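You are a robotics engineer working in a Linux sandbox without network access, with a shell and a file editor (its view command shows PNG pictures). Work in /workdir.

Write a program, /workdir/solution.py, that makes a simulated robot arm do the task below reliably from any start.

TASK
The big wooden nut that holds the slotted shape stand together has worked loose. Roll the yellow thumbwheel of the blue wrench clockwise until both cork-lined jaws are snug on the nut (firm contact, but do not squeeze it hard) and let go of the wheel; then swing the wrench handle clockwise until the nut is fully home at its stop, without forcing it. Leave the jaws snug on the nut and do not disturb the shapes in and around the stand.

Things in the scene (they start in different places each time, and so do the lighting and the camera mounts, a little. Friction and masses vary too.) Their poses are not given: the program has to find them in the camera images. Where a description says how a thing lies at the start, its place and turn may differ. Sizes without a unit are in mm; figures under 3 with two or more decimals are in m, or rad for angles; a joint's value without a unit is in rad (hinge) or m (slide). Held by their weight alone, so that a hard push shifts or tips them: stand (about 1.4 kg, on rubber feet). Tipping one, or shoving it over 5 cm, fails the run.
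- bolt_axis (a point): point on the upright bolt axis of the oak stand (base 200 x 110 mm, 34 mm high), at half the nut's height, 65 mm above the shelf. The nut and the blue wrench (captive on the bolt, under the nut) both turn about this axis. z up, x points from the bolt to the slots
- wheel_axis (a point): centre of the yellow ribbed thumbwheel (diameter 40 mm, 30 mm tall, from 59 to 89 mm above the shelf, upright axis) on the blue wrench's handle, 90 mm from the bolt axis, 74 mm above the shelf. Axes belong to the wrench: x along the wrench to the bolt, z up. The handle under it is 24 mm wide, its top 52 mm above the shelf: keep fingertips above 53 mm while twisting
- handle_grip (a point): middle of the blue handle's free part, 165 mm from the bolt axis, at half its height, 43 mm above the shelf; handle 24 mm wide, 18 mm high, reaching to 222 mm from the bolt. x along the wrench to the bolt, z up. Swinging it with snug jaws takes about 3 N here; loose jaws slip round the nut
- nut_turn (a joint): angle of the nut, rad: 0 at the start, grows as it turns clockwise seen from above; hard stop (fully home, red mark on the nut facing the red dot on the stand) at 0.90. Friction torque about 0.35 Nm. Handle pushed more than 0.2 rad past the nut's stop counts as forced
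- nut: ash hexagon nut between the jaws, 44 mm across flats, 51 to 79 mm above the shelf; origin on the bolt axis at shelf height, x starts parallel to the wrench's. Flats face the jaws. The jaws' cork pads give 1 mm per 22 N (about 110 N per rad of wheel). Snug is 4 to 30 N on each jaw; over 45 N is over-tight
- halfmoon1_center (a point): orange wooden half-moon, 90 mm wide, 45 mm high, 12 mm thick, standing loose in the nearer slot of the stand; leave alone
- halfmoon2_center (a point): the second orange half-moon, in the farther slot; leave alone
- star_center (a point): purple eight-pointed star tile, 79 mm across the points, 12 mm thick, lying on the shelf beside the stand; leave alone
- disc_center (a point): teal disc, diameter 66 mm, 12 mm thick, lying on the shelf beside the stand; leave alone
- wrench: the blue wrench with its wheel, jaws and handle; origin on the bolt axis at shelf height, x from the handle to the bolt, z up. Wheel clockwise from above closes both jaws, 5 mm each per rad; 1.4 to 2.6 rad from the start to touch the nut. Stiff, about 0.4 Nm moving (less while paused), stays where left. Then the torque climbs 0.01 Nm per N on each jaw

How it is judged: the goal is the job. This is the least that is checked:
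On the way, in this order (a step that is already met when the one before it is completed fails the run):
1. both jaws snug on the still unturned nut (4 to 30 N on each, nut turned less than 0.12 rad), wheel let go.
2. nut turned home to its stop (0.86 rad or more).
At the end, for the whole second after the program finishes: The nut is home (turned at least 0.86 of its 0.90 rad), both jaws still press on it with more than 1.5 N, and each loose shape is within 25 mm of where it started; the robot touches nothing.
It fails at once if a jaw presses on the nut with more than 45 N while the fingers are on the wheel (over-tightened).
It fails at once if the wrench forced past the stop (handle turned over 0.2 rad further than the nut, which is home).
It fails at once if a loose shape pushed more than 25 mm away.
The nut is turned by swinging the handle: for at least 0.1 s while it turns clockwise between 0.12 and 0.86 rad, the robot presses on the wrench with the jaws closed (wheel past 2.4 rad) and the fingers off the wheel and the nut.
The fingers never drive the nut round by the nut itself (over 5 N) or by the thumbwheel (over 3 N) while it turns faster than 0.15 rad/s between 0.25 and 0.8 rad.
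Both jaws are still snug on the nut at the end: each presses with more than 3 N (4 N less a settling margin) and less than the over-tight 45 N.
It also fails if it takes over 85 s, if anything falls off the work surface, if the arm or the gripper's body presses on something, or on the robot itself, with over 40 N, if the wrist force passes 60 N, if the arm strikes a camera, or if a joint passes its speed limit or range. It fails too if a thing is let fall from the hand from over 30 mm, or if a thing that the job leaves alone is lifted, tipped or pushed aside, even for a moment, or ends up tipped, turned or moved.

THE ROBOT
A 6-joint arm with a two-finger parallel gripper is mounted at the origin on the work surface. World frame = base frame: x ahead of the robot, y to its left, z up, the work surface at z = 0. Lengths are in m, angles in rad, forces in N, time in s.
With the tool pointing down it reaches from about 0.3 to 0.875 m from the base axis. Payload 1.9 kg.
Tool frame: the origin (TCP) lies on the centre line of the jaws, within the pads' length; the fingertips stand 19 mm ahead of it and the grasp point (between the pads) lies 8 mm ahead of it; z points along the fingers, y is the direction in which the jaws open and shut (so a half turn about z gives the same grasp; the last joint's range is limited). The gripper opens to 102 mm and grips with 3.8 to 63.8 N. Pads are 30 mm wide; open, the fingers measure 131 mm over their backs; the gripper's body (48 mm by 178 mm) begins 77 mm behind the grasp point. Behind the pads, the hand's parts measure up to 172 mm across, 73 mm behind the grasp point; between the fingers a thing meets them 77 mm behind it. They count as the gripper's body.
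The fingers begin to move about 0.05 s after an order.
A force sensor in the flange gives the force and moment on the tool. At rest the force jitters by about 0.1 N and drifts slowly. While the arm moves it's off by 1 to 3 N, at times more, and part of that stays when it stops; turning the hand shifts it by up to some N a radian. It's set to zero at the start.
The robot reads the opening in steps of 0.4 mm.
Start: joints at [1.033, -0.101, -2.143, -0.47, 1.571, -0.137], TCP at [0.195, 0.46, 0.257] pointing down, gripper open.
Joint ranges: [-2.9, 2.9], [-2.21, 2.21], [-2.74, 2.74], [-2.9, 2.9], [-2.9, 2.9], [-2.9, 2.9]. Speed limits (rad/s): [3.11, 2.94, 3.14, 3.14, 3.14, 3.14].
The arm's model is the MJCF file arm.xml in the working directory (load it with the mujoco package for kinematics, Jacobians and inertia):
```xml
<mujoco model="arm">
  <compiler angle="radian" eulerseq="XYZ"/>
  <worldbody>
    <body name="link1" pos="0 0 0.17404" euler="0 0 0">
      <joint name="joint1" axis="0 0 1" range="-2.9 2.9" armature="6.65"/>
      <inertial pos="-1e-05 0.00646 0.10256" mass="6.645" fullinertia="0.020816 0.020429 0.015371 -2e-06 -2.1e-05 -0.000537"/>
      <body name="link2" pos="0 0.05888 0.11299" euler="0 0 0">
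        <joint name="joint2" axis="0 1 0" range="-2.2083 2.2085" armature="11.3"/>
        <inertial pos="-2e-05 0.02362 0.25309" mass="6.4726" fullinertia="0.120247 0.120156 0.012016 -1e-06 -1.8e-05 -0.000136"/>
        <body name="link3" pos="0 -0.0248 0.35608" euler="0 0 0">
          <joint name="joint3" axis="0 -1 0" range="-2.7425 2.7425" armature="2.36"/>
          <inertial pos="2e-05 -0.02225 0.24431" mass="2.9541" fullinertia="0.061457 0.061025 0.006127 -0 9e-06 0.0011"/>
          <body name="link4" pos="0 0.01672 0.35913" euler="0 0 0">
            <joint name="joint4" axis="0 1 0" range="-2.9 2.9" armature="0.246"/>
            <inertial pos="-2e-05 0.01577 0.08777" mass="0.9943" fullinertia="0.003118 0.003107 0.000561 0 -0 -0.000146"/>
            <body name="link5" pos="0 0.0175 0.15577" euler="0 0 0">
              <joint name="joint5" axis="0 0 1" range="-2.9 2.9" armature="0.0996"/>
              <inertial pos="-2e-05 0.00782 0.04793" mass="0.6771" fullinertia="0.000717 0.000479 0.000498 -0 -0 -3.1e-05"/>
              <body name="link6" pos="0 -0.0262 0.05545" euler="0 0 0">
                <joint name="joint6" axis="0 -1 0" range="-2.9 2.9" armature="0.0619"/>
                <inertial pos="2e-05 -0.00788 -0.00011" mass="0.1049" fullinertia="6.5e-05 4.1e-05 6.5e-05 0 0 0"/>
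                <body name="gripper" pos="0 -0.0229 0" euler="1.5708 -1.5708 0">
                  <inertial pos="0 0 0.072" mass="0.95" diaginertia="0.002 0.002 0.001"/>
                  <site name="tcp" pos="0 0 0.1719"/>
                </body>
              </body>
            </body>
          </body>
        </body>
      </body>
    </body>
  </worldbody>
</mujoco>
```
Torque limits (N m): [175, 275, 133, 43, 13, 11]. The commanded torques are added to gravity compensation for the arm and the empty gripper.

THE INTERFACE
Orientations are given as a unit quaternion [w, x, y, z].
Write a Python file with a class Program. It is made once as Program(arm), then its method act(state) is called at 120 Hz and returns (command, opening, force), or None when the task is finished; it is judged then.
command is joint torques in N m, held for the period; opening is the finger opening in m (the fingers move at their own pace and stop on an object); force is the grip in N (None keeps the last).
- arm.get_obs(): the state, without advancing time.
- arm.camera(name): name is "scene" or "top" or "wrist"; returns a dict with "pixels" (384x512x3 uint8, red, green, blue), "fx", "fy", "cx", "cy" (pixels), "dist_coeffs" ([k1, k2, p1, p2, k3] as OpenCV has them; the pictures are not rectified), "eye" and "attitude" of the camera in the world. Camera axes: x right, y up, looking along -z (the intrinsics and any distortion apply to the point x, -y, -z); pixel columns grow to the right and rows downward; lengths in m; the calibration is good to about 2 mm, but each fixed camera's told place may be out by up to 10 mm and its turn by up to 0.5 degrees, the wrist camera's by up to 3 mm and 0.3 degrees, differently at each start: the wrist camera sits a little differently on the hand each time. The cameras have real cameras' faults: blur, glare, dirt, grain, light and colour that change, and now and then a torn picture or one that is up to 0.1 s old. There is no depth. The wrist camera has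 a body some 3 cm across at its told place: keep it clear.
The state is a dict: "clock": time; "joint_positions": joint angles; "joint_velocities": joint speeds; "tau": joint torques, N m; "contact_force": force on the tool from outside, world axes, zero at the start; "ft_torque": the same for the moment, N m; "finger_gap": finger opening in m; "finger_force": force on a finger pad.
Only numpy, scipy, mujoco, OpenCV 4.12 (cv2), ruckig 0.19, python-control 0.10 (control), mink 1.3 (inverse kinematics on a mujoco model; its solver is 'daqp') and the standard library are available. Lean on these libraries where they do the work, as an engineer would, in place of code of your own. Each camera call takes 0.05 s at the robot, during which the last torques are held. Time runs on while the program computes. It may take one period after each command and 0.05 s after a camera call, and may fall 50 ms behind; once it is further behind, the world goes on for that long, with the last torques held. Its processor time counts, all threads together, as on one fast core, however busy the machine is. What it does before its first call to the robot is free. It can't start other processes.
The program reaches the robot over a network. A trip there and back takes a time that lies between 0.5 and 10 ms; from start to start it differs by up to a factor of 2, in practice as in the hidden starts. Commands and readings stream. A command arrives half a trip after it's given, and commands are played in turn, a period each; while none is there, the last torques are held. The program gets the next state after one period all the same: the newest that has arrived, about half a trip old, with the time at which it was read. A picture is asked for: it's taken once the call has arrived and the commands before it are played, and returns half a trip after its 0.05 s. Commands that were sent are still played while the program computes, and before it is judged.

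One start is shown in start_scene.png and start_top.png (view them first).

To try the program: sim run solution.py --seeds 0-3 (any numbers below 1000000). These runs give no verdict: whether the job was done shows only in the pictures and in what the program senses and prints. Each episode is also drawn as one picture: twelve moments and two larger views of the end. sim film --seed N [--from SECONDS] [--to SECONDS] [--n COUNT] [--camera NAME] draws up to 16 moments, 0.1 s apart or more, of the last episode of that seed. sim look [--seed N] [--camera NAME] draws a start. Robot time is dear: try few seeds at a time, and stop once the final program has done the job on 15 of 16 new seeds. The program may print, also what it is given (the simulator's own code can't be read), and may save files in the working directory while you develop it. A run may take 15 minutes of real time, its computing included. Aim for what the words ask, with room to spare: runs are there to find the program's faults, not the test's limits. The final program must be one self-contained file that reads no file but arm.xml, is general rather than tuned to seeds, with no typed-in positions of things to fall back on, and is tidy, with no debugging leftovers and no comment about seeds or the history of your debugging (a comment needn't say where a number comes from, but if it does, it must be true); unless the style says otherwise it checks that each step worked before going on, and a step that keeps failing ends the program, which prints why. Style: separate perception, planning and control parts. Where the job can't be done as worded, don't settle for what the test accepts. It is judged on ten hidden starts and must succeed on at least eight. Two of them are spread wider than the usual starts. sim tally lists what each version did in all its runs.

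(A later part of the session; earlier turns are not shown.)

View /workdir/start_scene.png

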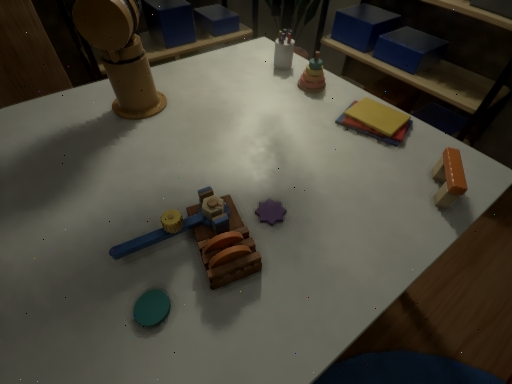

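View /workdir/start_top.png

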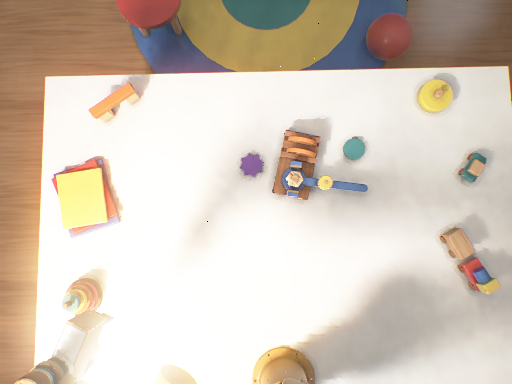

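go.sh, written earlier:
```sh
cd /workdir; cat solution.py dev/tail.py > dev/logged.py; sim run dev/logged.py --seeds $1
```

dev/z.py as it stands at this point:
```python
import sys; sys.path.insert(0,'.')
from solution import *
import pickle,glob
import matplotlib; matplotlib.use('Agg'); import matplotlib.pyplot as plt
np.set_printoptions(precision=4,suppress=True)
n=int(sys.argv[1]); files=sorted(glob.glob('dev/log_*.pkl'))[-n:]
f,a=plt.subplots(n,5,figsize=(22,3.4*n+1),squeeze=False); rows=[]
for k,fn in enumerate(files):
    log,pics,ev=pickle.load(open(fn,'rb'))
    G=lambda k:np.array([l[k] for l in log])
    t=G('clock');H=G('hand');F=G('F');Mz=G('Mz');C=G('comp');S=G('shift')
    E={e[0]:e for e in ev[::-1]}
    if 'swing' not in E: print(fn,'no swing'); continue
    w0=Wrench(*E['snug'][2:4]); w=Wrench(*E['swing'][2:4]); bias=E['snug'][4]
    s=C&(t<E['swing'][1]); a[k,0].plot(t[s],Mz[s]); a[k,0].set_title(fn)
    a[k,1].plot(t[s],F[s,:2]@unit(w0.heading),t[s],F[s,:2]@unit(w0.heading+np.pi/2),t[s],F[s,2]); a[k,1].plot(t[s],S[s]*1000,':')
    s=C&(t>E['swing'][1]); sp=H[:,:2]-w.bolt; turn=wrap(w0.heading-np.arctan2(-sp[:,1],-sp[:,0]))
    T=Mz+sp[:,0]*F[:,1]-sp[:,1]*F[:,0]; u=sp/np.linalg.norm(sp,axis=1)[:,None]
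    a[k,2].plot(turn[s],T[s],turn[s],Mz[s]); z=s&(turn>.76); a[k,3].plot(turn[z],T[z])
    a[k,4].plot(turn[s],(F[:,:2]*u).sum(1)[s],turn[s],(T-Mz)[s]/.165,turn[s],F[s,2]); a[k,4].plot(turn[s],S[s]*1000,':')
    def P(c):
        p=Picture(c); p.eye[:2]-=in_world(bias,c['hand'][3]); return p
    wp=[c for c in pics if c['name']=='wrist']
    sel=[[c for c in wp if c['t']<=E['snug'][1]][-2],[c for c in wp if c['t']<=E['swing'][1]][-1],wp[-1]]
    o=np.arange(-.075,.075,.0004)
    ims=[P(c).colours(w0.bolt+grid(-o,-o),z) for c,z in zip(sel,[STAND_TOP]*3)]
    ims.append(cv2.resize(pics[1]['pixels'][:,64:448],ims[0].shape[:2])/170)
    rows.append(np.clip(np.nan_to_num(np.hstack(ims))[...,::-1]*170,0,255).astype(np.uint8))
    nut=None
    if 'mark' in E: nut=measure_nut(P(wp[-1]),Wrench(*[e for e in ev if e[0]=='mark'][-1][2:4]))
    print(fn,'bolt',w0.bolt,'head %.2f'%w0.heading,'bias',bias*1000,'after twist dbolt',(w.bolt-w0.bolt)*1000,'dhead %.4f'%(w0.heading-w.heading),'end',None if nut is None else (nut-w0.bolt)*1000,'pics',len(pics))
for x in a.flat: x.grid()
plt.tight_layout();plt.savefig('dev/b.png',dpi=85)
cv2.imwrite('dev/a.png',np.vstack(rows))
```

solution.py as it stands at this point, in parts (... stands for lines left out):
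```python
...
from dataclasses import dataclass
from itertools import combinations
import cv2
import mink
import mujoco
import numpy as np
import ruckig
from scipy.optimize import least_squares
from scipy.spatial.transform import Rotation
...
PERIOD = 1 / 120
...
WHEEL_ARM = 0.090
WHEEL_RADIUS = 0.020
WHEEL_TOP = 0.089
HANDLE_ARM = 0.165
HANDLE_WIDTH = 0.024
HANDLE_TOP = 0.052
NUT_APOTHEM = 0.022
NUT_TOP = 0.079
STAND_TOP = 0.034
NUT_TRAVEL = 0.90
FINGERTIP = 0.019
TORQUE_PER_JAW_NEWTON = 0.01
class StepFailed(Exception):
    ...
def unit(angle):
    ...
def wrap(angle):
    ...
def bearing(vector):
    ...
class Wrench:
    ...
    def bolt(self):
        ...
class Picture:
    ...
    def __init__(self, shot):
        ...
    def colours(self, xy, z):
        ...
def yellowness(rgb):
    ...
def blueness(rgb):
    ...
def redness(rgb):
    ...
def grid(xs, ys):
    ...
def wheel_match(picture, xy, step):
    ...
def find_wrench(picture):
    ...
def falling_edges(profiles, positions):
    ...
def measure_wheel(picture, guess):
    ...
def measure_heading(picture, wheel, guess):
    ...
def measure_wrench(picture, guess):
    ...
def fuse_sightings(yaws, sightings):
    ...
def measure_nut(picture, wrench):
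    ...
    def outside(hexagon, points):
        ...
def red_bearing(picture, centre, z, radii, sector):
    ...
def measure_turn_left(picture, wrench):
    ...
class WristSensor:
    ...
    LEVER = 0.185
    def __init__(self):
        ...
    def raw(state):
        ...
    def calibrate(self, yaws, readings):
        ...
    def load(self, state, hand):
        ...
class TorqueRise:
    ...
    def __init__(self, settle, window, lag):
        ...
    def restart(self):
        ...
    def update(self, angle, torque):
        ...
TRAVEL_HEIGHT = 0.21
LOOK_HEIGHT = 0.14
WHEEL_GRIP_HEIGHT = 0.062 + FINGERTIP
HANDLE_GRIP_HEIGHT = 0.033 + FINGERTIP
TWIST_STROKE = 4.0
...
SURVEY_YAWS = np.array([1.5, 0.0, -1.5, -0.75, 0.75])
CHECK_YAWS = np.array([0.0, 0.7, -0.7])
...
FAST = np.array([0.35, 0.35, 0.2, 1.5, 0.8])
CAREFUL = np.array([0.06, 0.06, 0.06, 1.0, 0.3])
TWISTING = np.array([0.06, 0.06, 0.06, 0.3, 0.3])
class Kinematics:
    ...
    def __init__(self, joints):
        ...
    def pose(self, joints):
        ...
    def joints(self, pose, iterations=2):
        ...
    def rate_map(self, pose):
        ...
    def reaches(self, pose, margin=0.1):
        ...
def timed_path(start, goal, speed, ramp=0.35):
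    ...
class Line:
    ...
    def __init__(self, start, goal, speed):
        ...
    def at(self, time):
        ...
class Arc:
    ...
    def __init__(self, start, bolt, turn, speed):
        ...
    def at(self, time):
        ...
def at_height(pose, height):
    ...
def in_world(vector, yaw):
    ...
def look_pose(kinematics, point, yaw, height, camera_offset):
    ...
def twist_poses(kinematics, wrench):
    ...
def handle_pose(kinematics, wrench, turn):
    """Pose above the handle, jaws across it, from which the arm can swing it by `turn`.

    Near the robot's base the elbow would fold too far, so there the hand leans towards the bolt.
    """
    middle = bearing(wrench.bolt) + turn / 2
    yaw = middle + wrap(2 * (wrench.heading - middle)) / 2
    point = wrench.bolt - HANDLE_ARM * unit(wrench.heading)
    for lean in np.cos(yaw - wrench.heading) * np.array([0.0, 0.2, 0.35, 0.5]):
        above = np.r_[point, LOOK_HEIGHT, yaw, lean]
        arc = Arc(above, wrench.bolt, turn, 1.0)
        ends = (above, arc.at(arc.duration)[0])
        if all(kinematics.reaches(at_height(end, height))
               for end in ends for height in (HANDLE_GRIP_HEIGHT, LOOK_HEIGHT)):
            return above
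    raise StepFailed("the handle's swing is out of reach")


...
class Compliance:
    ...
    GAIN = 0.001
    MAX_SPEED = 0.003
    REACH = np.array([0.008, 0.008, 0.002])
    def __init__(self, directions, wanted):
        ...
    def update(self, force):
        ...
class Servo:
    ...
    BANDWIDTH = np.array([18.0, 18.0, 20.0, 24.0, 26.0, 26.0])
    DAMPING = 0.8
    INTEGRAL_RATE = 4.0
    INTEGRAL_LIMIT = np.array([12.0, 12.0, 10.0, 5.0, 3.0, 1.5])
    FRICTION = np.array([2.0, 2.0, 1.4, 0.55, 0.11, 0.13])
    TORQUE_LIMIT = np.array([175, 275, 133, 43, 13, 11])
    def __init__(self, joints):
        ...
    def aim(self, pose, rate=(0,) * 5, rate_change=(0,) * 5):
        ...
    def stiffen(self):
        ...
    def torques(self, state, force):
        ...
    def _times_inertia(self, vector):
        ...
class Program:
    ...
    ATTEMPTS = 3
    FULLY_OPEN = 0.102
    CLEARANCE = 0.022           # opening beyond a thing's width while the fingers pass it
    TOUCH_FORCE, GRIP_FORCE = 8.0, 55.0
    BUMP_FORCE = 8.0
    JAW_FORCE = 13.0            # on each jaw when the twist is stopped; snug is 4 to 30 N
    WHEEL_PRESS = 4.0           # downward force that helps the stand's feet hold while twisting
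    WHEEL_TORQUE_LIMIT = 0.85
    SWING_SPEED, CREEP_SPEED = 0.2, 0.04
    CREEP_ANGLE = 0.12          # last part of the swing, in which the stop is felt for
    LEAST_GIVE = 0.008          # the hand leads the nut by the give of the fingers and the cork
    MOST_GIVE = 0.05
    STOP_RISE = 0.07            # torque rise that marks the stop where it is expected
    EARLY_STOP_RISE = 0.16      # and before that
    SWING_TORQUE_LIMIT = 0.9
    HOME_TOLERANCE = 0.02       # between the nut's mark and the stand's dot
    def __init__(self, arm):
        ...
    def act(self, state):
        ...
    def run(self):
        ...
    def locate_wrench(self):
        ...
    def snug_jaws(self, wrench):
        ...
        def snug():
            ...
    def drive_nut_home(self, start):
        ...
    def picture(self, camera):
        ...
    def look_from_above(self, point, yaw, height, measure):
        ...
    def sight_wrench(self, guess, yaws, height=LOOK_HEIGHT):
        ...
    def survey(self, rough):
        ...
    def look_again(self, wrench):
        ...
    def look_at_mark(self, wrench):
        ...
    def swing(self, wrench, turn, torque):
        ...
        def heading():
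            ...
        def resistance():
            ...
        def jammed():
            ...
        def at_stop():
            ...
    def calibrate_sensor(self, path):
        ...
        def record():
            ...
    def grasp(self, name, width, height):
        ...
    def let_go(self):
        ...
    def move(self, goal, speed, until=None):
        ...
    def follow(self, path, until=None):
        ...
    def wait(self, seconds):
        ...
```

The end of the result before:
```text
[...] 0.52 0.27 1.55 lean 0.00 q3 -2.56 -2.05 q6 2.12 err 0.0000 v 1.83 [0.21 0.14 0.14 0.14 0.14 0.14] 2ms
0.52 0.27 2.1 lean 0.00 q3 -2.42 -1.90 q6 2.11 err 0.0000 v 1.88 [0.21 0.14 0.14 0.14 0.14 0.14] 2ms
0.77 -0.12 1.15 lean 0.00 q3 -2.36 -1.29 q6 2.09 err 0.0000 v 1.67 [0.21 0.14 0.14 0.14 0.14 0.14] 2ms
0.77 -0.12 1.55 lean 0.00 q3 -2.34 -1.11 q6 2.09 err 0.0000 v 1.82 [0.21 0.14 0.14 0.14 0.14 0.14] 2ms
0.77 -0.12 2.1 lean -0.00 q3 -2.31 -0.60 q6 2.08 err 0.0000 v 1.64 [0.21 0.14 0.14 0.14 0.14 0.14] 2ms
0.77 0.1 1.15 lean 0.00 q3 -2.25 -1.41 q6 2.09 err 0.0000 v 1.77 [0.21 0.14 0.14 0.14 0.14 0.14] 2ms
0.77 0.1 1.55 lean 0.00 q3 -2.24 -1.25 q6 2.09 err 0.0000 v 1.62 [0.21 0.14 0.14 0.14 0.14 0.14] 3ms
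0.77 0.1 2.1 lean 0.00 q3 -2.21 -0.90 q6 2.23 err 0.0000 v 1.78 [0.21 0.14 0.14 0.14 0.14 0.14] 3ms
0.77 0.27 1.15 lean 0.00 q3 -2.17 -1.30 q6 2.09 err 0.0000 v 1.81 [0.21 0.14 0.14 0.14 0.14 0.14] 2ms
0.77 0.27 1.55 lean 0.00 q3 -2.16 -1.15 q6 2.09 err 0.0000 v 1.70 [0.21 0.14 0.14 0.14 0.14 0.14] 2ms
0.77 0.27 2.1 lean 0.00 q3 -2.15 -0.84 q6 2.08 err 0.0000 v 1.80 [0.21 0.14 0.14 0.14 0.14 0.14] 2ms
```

```bash
cd /workdir; bash dev/go.sh 102; sed 's/np.array(\[0.0, 0.2, 0.35, 0.5\])/np.array([0.5])/' dev/logged.py > dev/lean.py; sim run dev/lean.py --seeds 224; python dev/z.py 2; python - <<'EOF'
import pickle,glob,numpy as np
for f in sorted(glob.glob('dev/log_*.pkl'))[-2:]:
    log=pickle.load(open(f,'rb'))[0]; print(min(l['joint_positions'][2] for l in log), max(abs(l['hand'][4]) for l in log), max(abs(l['hand']-l['goal'])[:3].max() for l in log))
EOF
sim film --seed 224 --from 29 --to 45 --n 8
```

View /workdir/dev/b.png

View /workdir/dev/a.png

```text
seed 102: ran (47.25 s, 0.23 s of it while the program computed)
  peaks (forces smoothed over 0.04 s; joint_speed as a share of its limit): {'wrist_N': 7.8, 'joint_speed': 0.55}
  printed:
    Jaws snug: about 13 N each, over 0.40 Nm of wheel friction.
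    Swung 0.930 rad; stop felt: True; mark to dot: 0.007 rad.
    Done: the nut is home and the jaws are snug.
    dev/log_17992222837.pkl
seed 102 drawn, picture: /workdir/pics/film_15_102.png
1 run
seed 224: ran (48.76 s, 0.23 s of it while the program computed)
  peaks (forces smoothed over 0.04 s; joint_speed as a share of its limit): {'wrist_N': 7.39, 'joint_speed': 0.57}
  printed:
    Jaws snug: about 13 N each, over 0.42 Nm of wheel friction.
    Swung 0.925 rad; stop felt: True; mark to dot: -0.011 rad.
    Done: the nut is home and the jaws are snug.
    dev/log_17992223224.pkl
seed 224 drawn, picture: /workdir/pics/film_16_224.png
1 run
dev/log_17992222837.pkl bolt [0.4773 0.1406] head 1.54 bias [ 1.0518 -0.4431] after twist dbolt [-0.0388 -0.0938] dhead -0.0000 end [ 0.4717 -0.2567] pics 9
dev/log_17992223224.pkl bolt [0.5342 0.012 ] head 1.43 bias [-1.7146 -2.6203] after twist dbolt [-0.1536  0.0285] dhead -0.0003 end [0.1027 0.1046] pics 9
-2.5757678931631043 0.3517133481769685 0.000958897568669459
-2.461620553141409 0.5021928588059706 0.0010837159523028328
picture: /workdir/pics/part_0_224.png
```

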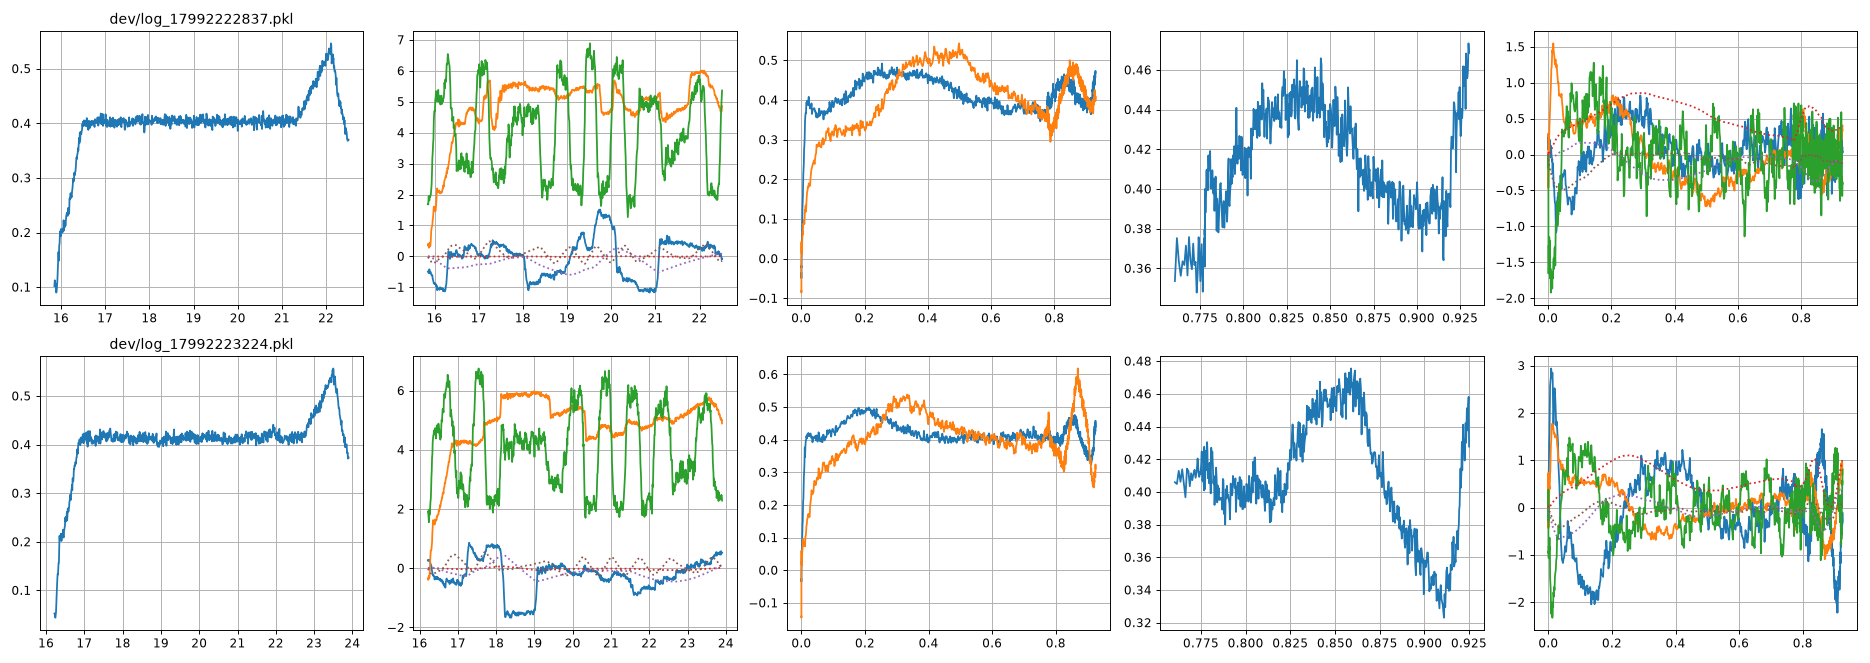

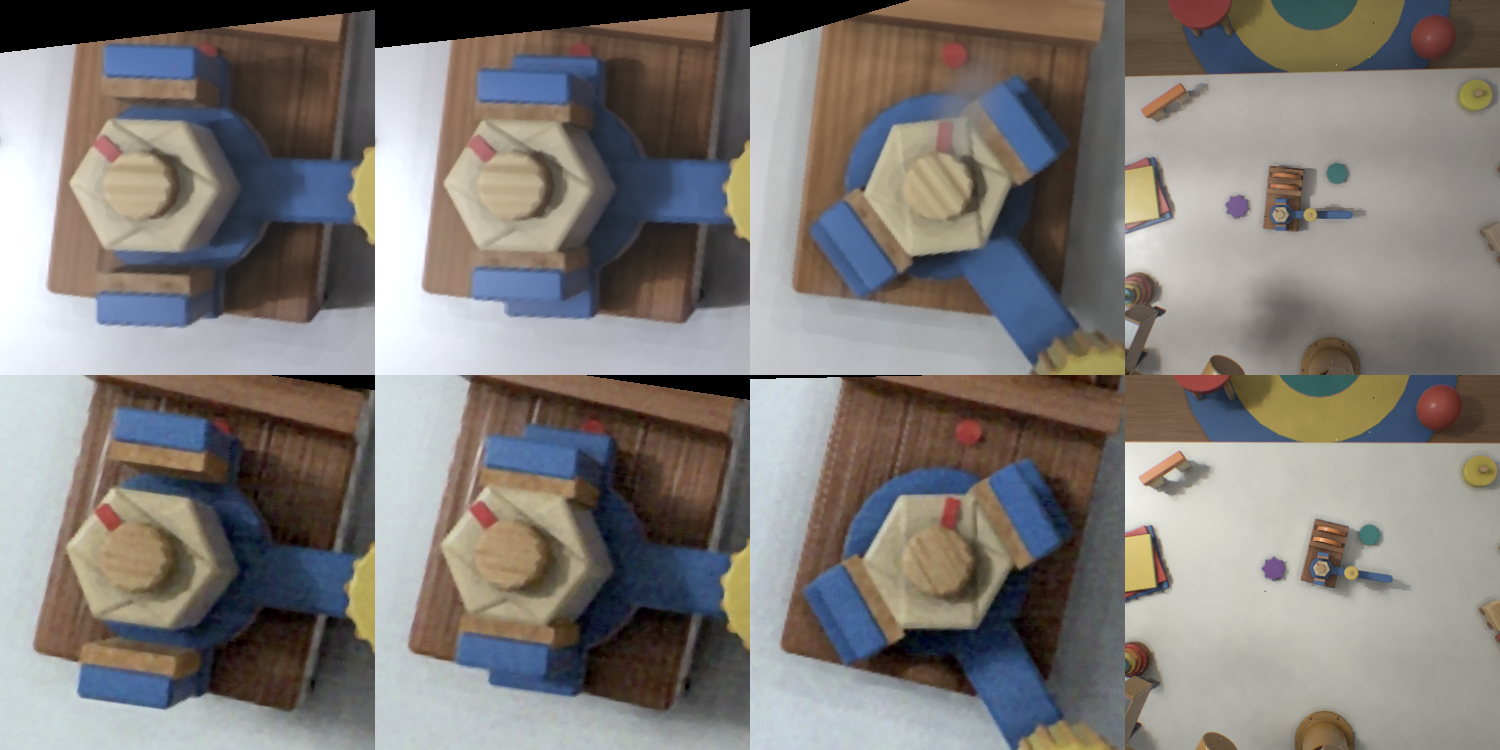

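```bash
cd /workdir; awk 'length>106' solution.py; sim run solution.py --seeds 300-303 | grep -v drawn
```

```text
seed 300: ran (47.37 s)
  peaks (forces smoothed over 0.04 s; joint_speed as a share of its limit): {'wrist_N': 7.65, 'joint_speed': 0.54}
  printed:
    Jaws snug: about 13 N each, over 0.41 Nm of wheel friction.
    Swung 0.920 rad; stop felt: True; mark to dot: -0.008 rad.
    Done: the nut is home and the jaws are snug.
seed 301: ran (49.56 s)
  peaks (forces smoothed over 0.04 s; joint_speed as a share of its limit): {'wrist_N': 7.7, 'joint_speed': 0.6}
  printed:
    Jaws snug: about 13 N each, over 0.40 Nm of wheel friction.
    Swung 0.923 rad; stop felt: True; mark to dot: -0.008 rad.
    Done: the nut is home and the jaws are snug.
seed 302: ran (49.08 s)
  peaks (forces smoothed over 0.04 s; joint_speed as a share of its limit): {'wrist_N': 7.18, 'joint_speed': 0.55}
  printed:
    Jaws snug: about 13 N each, over 0.41 Nm of wheel friction.
    Swung 0.932 rad; stop felt: True; mark to dot: -0.006 rad.
    Done: the nut is home and the jaws are snug.
seed 303: ran (51.88 s)
  peaks (forces smoothed over 0.04 s; joint_speed as a share of its limit): {'wrist_N': 7.81, 'joint_speed': 0.59}
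  printed:
    Jaws snug: about 13 N each, over 0.41 Nm of wheel friction.
    Swung 0.937 rad; stop felt: True; mark to dot: -0.011 rad.
    Done: the nut is home and the jaws are snug.
4 run
```

```bash
cd /workdir; sim run solution.py --seeds 304-309 | grep -v drawn
```

```text
seed 304: ran (50.57 s)
  peaks (forces smoothed over 0.04 s; joint_speed as a share of its limit): {'wrist_N': 7.65, 'joint_speed': 0.56}
  printed:
    Jaws snug: about 13 N each, over 0.40 Nm of wheel friction.
    Swung 0.925 rad; stop felt: True; mark to dot: -0.014 rad.
    Done: the nut is home and the jaws are snug.
seed 305: ran (50.58 s)
  peaks (forces smoothed over 0.04 s; joint_speed as a share of its limit): {'wrist_N': 7.56, 'joint_speed': 0.58}
  printed:
    Jaws snug: about 14 N each, over 0.41 Nm of wheel friction.
    Swung 0.947 rad; stop felt: False; mark to dot: -0.004 rad.
    Done: the nut is home and the jaws are snug.
seed 306: ran (51.04 s)
  peaks (forces smoothed over 0.04 s; joint_speed as a share of its limit): {'wrist_N': 7.72, 'joint_speed': 0.59}
  printed:
    Jaws snug: about 13 N each, over 0.40 Nm of wheel friction.
    Swung 0.920 rad; stop felt: True; mark to dot: -0.003 rad.
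    Done: the nut is home and the jaws are snug.
seed 307: ran (48.88 s)
  peaks (forces smoothed over 0.04 s; joint_speed as a share of its limit): {'wrist_N': 6.9, 'joint_speed': 0.59}
  printed:
    Jaws snug: about 13 N each, over 0.39 Nm of wheel friction.
    Swung 0.934 rad; stop felt: True; mark to dot: -0.007 rad.
    Done: the nut is home and the jaws are snug.
seed 308: ran (48.97 s)
  peaks (forces smoothed over 0.04 s; joint_speed as a share of its limit): {'wrist_N': 7.34, 'joint_speed': 0.53}
  printed:
    Jaws snug: about 13 N each, over 0.39 Nm of wheel friction.
    Swung 0.934 rad; stop felt: True; mark to dot: -0.007 rad.
    Done: the nut is home and the jaws are snug.
seed 309: ran (47.68 s)
  peaks (forces smoothed over 0.04 s; joint_speed as a share of its limit): {'wrist_N': 6.75, 'joint_speed': 0.56}
  printed:
    Jaws snug: about 13 N each, over 0.41 Nm of wheel friction.
    Swung 0.927 rad; stop felt: True; mark to dot: -0.005 rad.
    Done: the nut is home and the jaws are snug.
6 run
```

```bash
cd /workdir; sim run solution.py --seeds 310-315 | grep -v drawn; ls pics | grep -E "_3[01][0-9]\.png"
```

```text
seed 310: ran (48.75 s)
  peaks (forces smoothed over 0.04 s; joint_speed as a share of its limit): {'wrist_N': 7.46, 'joint_speed': 0.53}
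  printed:
    Jaws snug: about 13 N each, over 0.38 Nm of wheel friction.
    Swung 0.934 rad; stop felt: True; mark to dot: -0.006 rad.
    Done: the nut is home and the jaws are snug.
seed 311: ran (48.72 s)
  peaks (forces smoothed over 0.04 s; joint_speed as a share of its limit): {'wrist_N': 7.71, 'joint_speed': 0.59}
  printed:
    Jaws snug: about 13 N each, over 0.42 Nm of wheel friction.
    Swung 0.922 rad; stop felt: True; mark to dot: -0.011 rad.
    Done: the nut is home and the jaws are snug.
seed 312: ran (48.48 s)
  peaks (forces smoothed over 0.04 s; joint_speed as a share of its limit): {'wrist_N': 7.38, 'joint_speed': 0.54}
  printed:
    Jaws snug: about 13 N each, over 0.40 Nm of wheel friction.
    Swung 0.944 rad; stop felt: True; mark to dot: -0.004 rad.
    Done: the nut is home and the jaws are snug.
seed 313: ran (47.77 s)
  peaks (forces smoothed over 0.04 s; joint_speed as a share of its limit): {'wrist_N': 7.59, 'joint_speed': 0.55}
  printed:
    Jaws snug: about 13 N each, over 0.42 Nm of wheel friction.
    Swung 0.948 rad; stop felt: False; mark to dot: -0.015 rad.
    Done: the nut is home and the jaws are snug.
seed 314: ran (50.48 s)
  peaks (forces smoothed over 0.04 s; joint_speed as a share of its limit): {'wrist_N': 7.75, 'joint_speed': 0.55}
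  printed:
    Jaws snug: about 13 N each, over 0.41 Nm of wheel friction.
    Swung 0.919 rad; stop felt: True; mark to dot: -0.017 rad.
    Done: the nut is home and the jaws are snug.
seed 315: ran (46.72 s)
  peaks (forces smoothed over 0.04 s; joint_speed as a share of its limit): {'wrist_N': 7.74, 'joint_speed': 0.52}
  printed:
    Jaws snug: about 13 N each, over 0.40 Nm of wheel friction.
    Swung 0.929 rad; stop felt: True; mark to dot: -0.018 rad.
    Done: the nut is home and the jaws are snug.
6 run
film_20_300.png
film_20_301.png
film_20_302.png
film_20_303.png
film_26_304.png
film_26_305.png
film_26_306.png
film_26_307.png
film_26_308.png
film_26_309.png
film_32_310.png
film_32_311.png
film_32_312.png
film_32_313.png
film_32_314.png
film_32_315.png
```

```bash
cd /workdir; python - <<'EOF'
import cv2,glob,numpy as np
fs=sorted(glob.glob('pics/film_*_3[01][0-9].png'),key=lambda f:f[-7:]); A=[];B=[]
for f in fs:
    im=cv2.imread(f); w=im[675:1000,90:510].copy(); cv2.putText(w,f[-7:-4],(340,20),0,.7,(0,0,255),2); A.append(w)
    a=im[60:225,70:250]; b=im[510:675,970:1150]
    B.append(cv2.resize(np.hstack([a,b]),None,fx=1.3,fy=1.3,interpolation=cv2.INTER_CUBIC))
m=lambda L:np.vstack([np.hstack(L[i:i+4]) for i in range(0,16,4)])
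cv2.imwrite('dev/a.png',m(A)); cv2.imwrite('dev/b.png',m(B))
EOF
sim film --seed 305 --from 0 --to 50.5 --n 2 --camera scene; sim film --seed 313 --from 0 --to 47.7 --n 2 --camera scene; sim tally solution.py | tail -30
```

View /workdir/dev/a.png

View /workdir/dev/b.png

```text
picture: /workdir/pics/part_1_305.png
picture: /workdir/pics/part_2_313.png
version 1, dev/probe.py: 1 runs, on seeds 1; peak wrist force 1 N, highest fall 0 mm, largest shift of a thing to be left alone 0 mm
version 2, dev/logged.py: 1 runs, on seeds 1; peak wrist force 10 N, highest fall 0 mm, largest shift of a thing to be left alone 10 mm
version 3, dev/logged.py: 2 runs, on seeds 1-2; peak wrist force 8 N, highest fall 0 mm, largest shift of a thing to be left alone 0 mm
version 4, dev/logged.py: 4 runs, on seeds 10-13; peak wrist force 8 N, highest fall 0 mm, largest shift of a thing to be left alone 0 mm
version 5, dev/retry.py: 1 runs, on seeds 10; peak wrist force 8 N, highest fall 0 mm, largest shift of a thing to be left alone 0 mm
version 6, solution.py: 4 runs, on seeds 100-103; peak wrist force 8 N, highest fall 0 mm, largest shift of a thing to be left alone 4 mm
version 7, dev/logged.py: 1 runs, on seeds 102; peak wrist force 7 N, highest fall 0 mm, largest shift of a thing to be left alone 4 mm
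version 8, dev/logged.py: 1 runs, on seeds 102; peak wrist force 8 N, highest fall 0 mm, largest shift of a thing to be left alone 0 mm
version 9, dev/lean.py: 1 runs, on seeds 224; peak wrist force 7 N, highest fall 0 mm, largest shift of a thing to be left alone 0 mm
version 10, solution.py as it stands: 16 runs, on seeds 300-315; peak wrist force 8 N, highest fall 0 mm, largest shift of a thing to be left alone 0 mm
```

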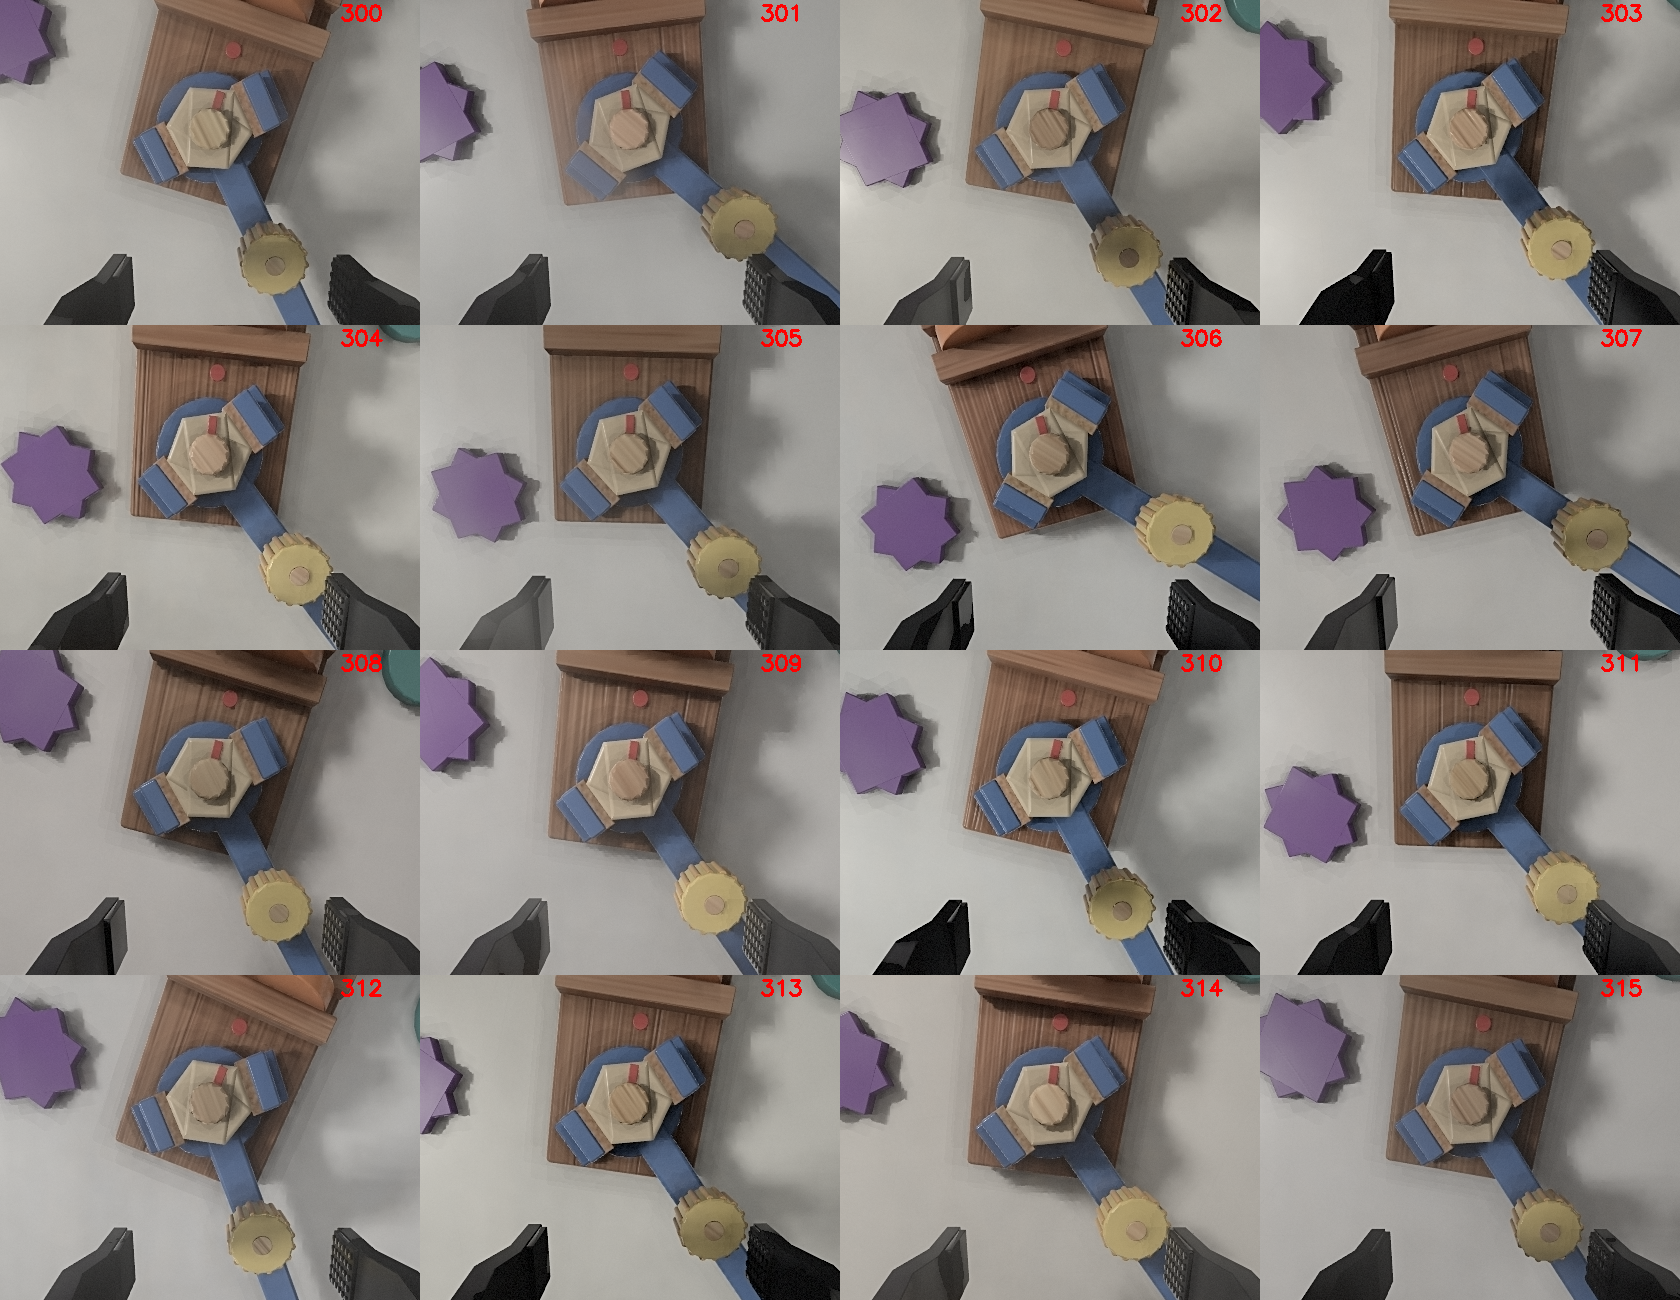

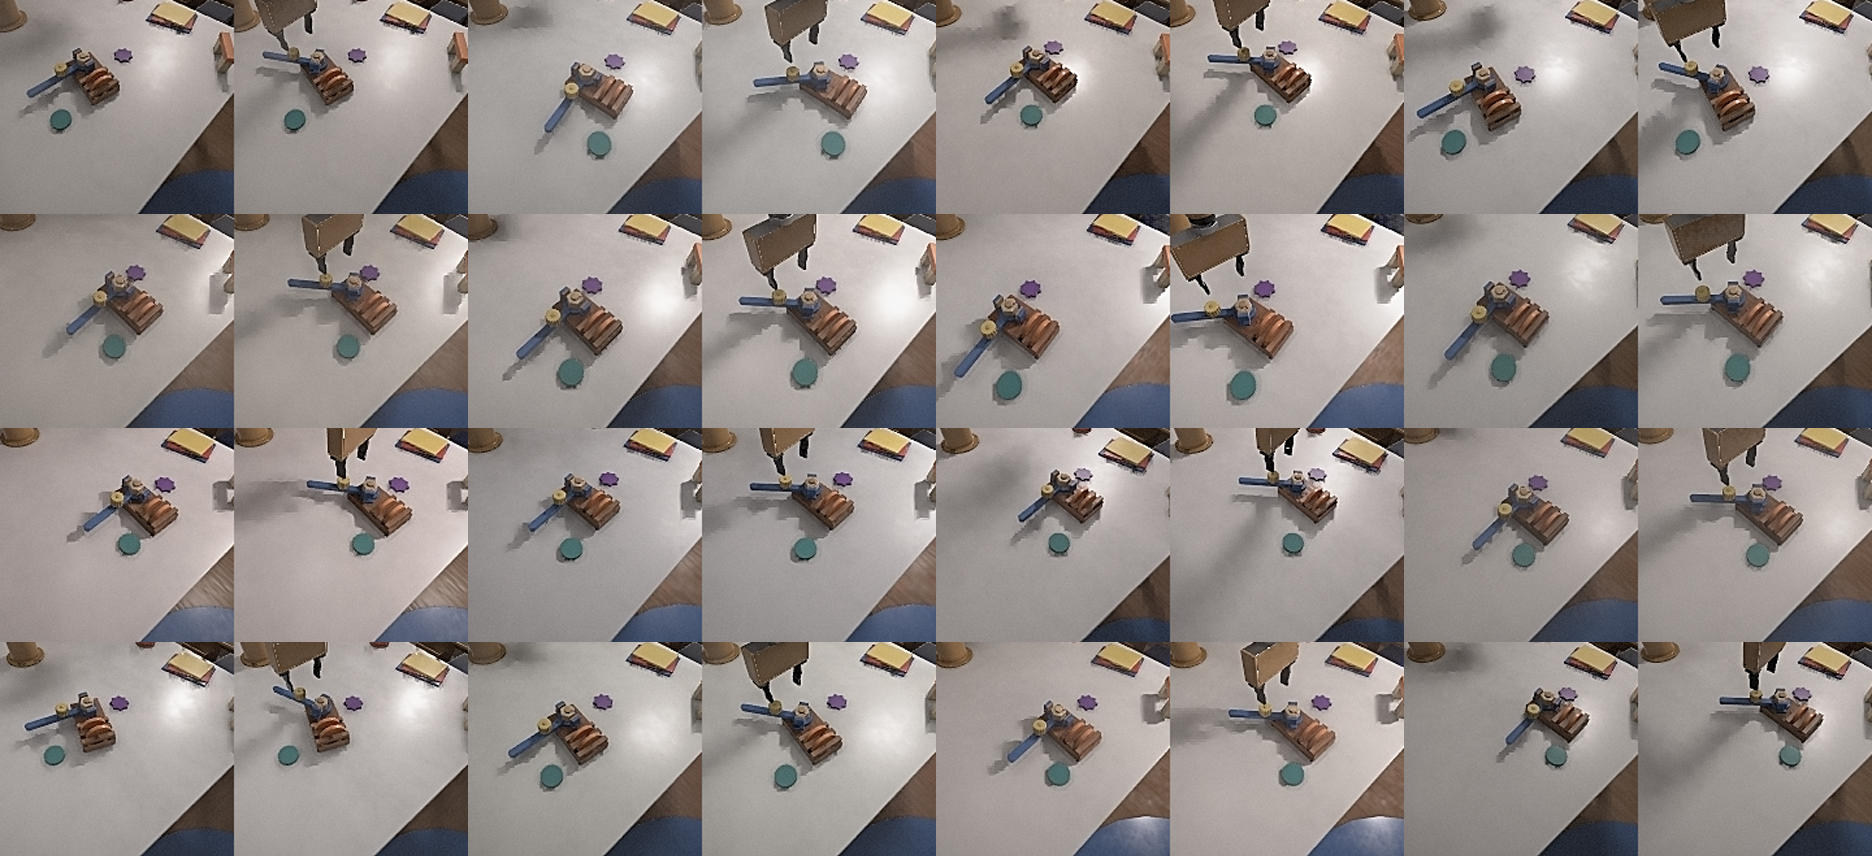

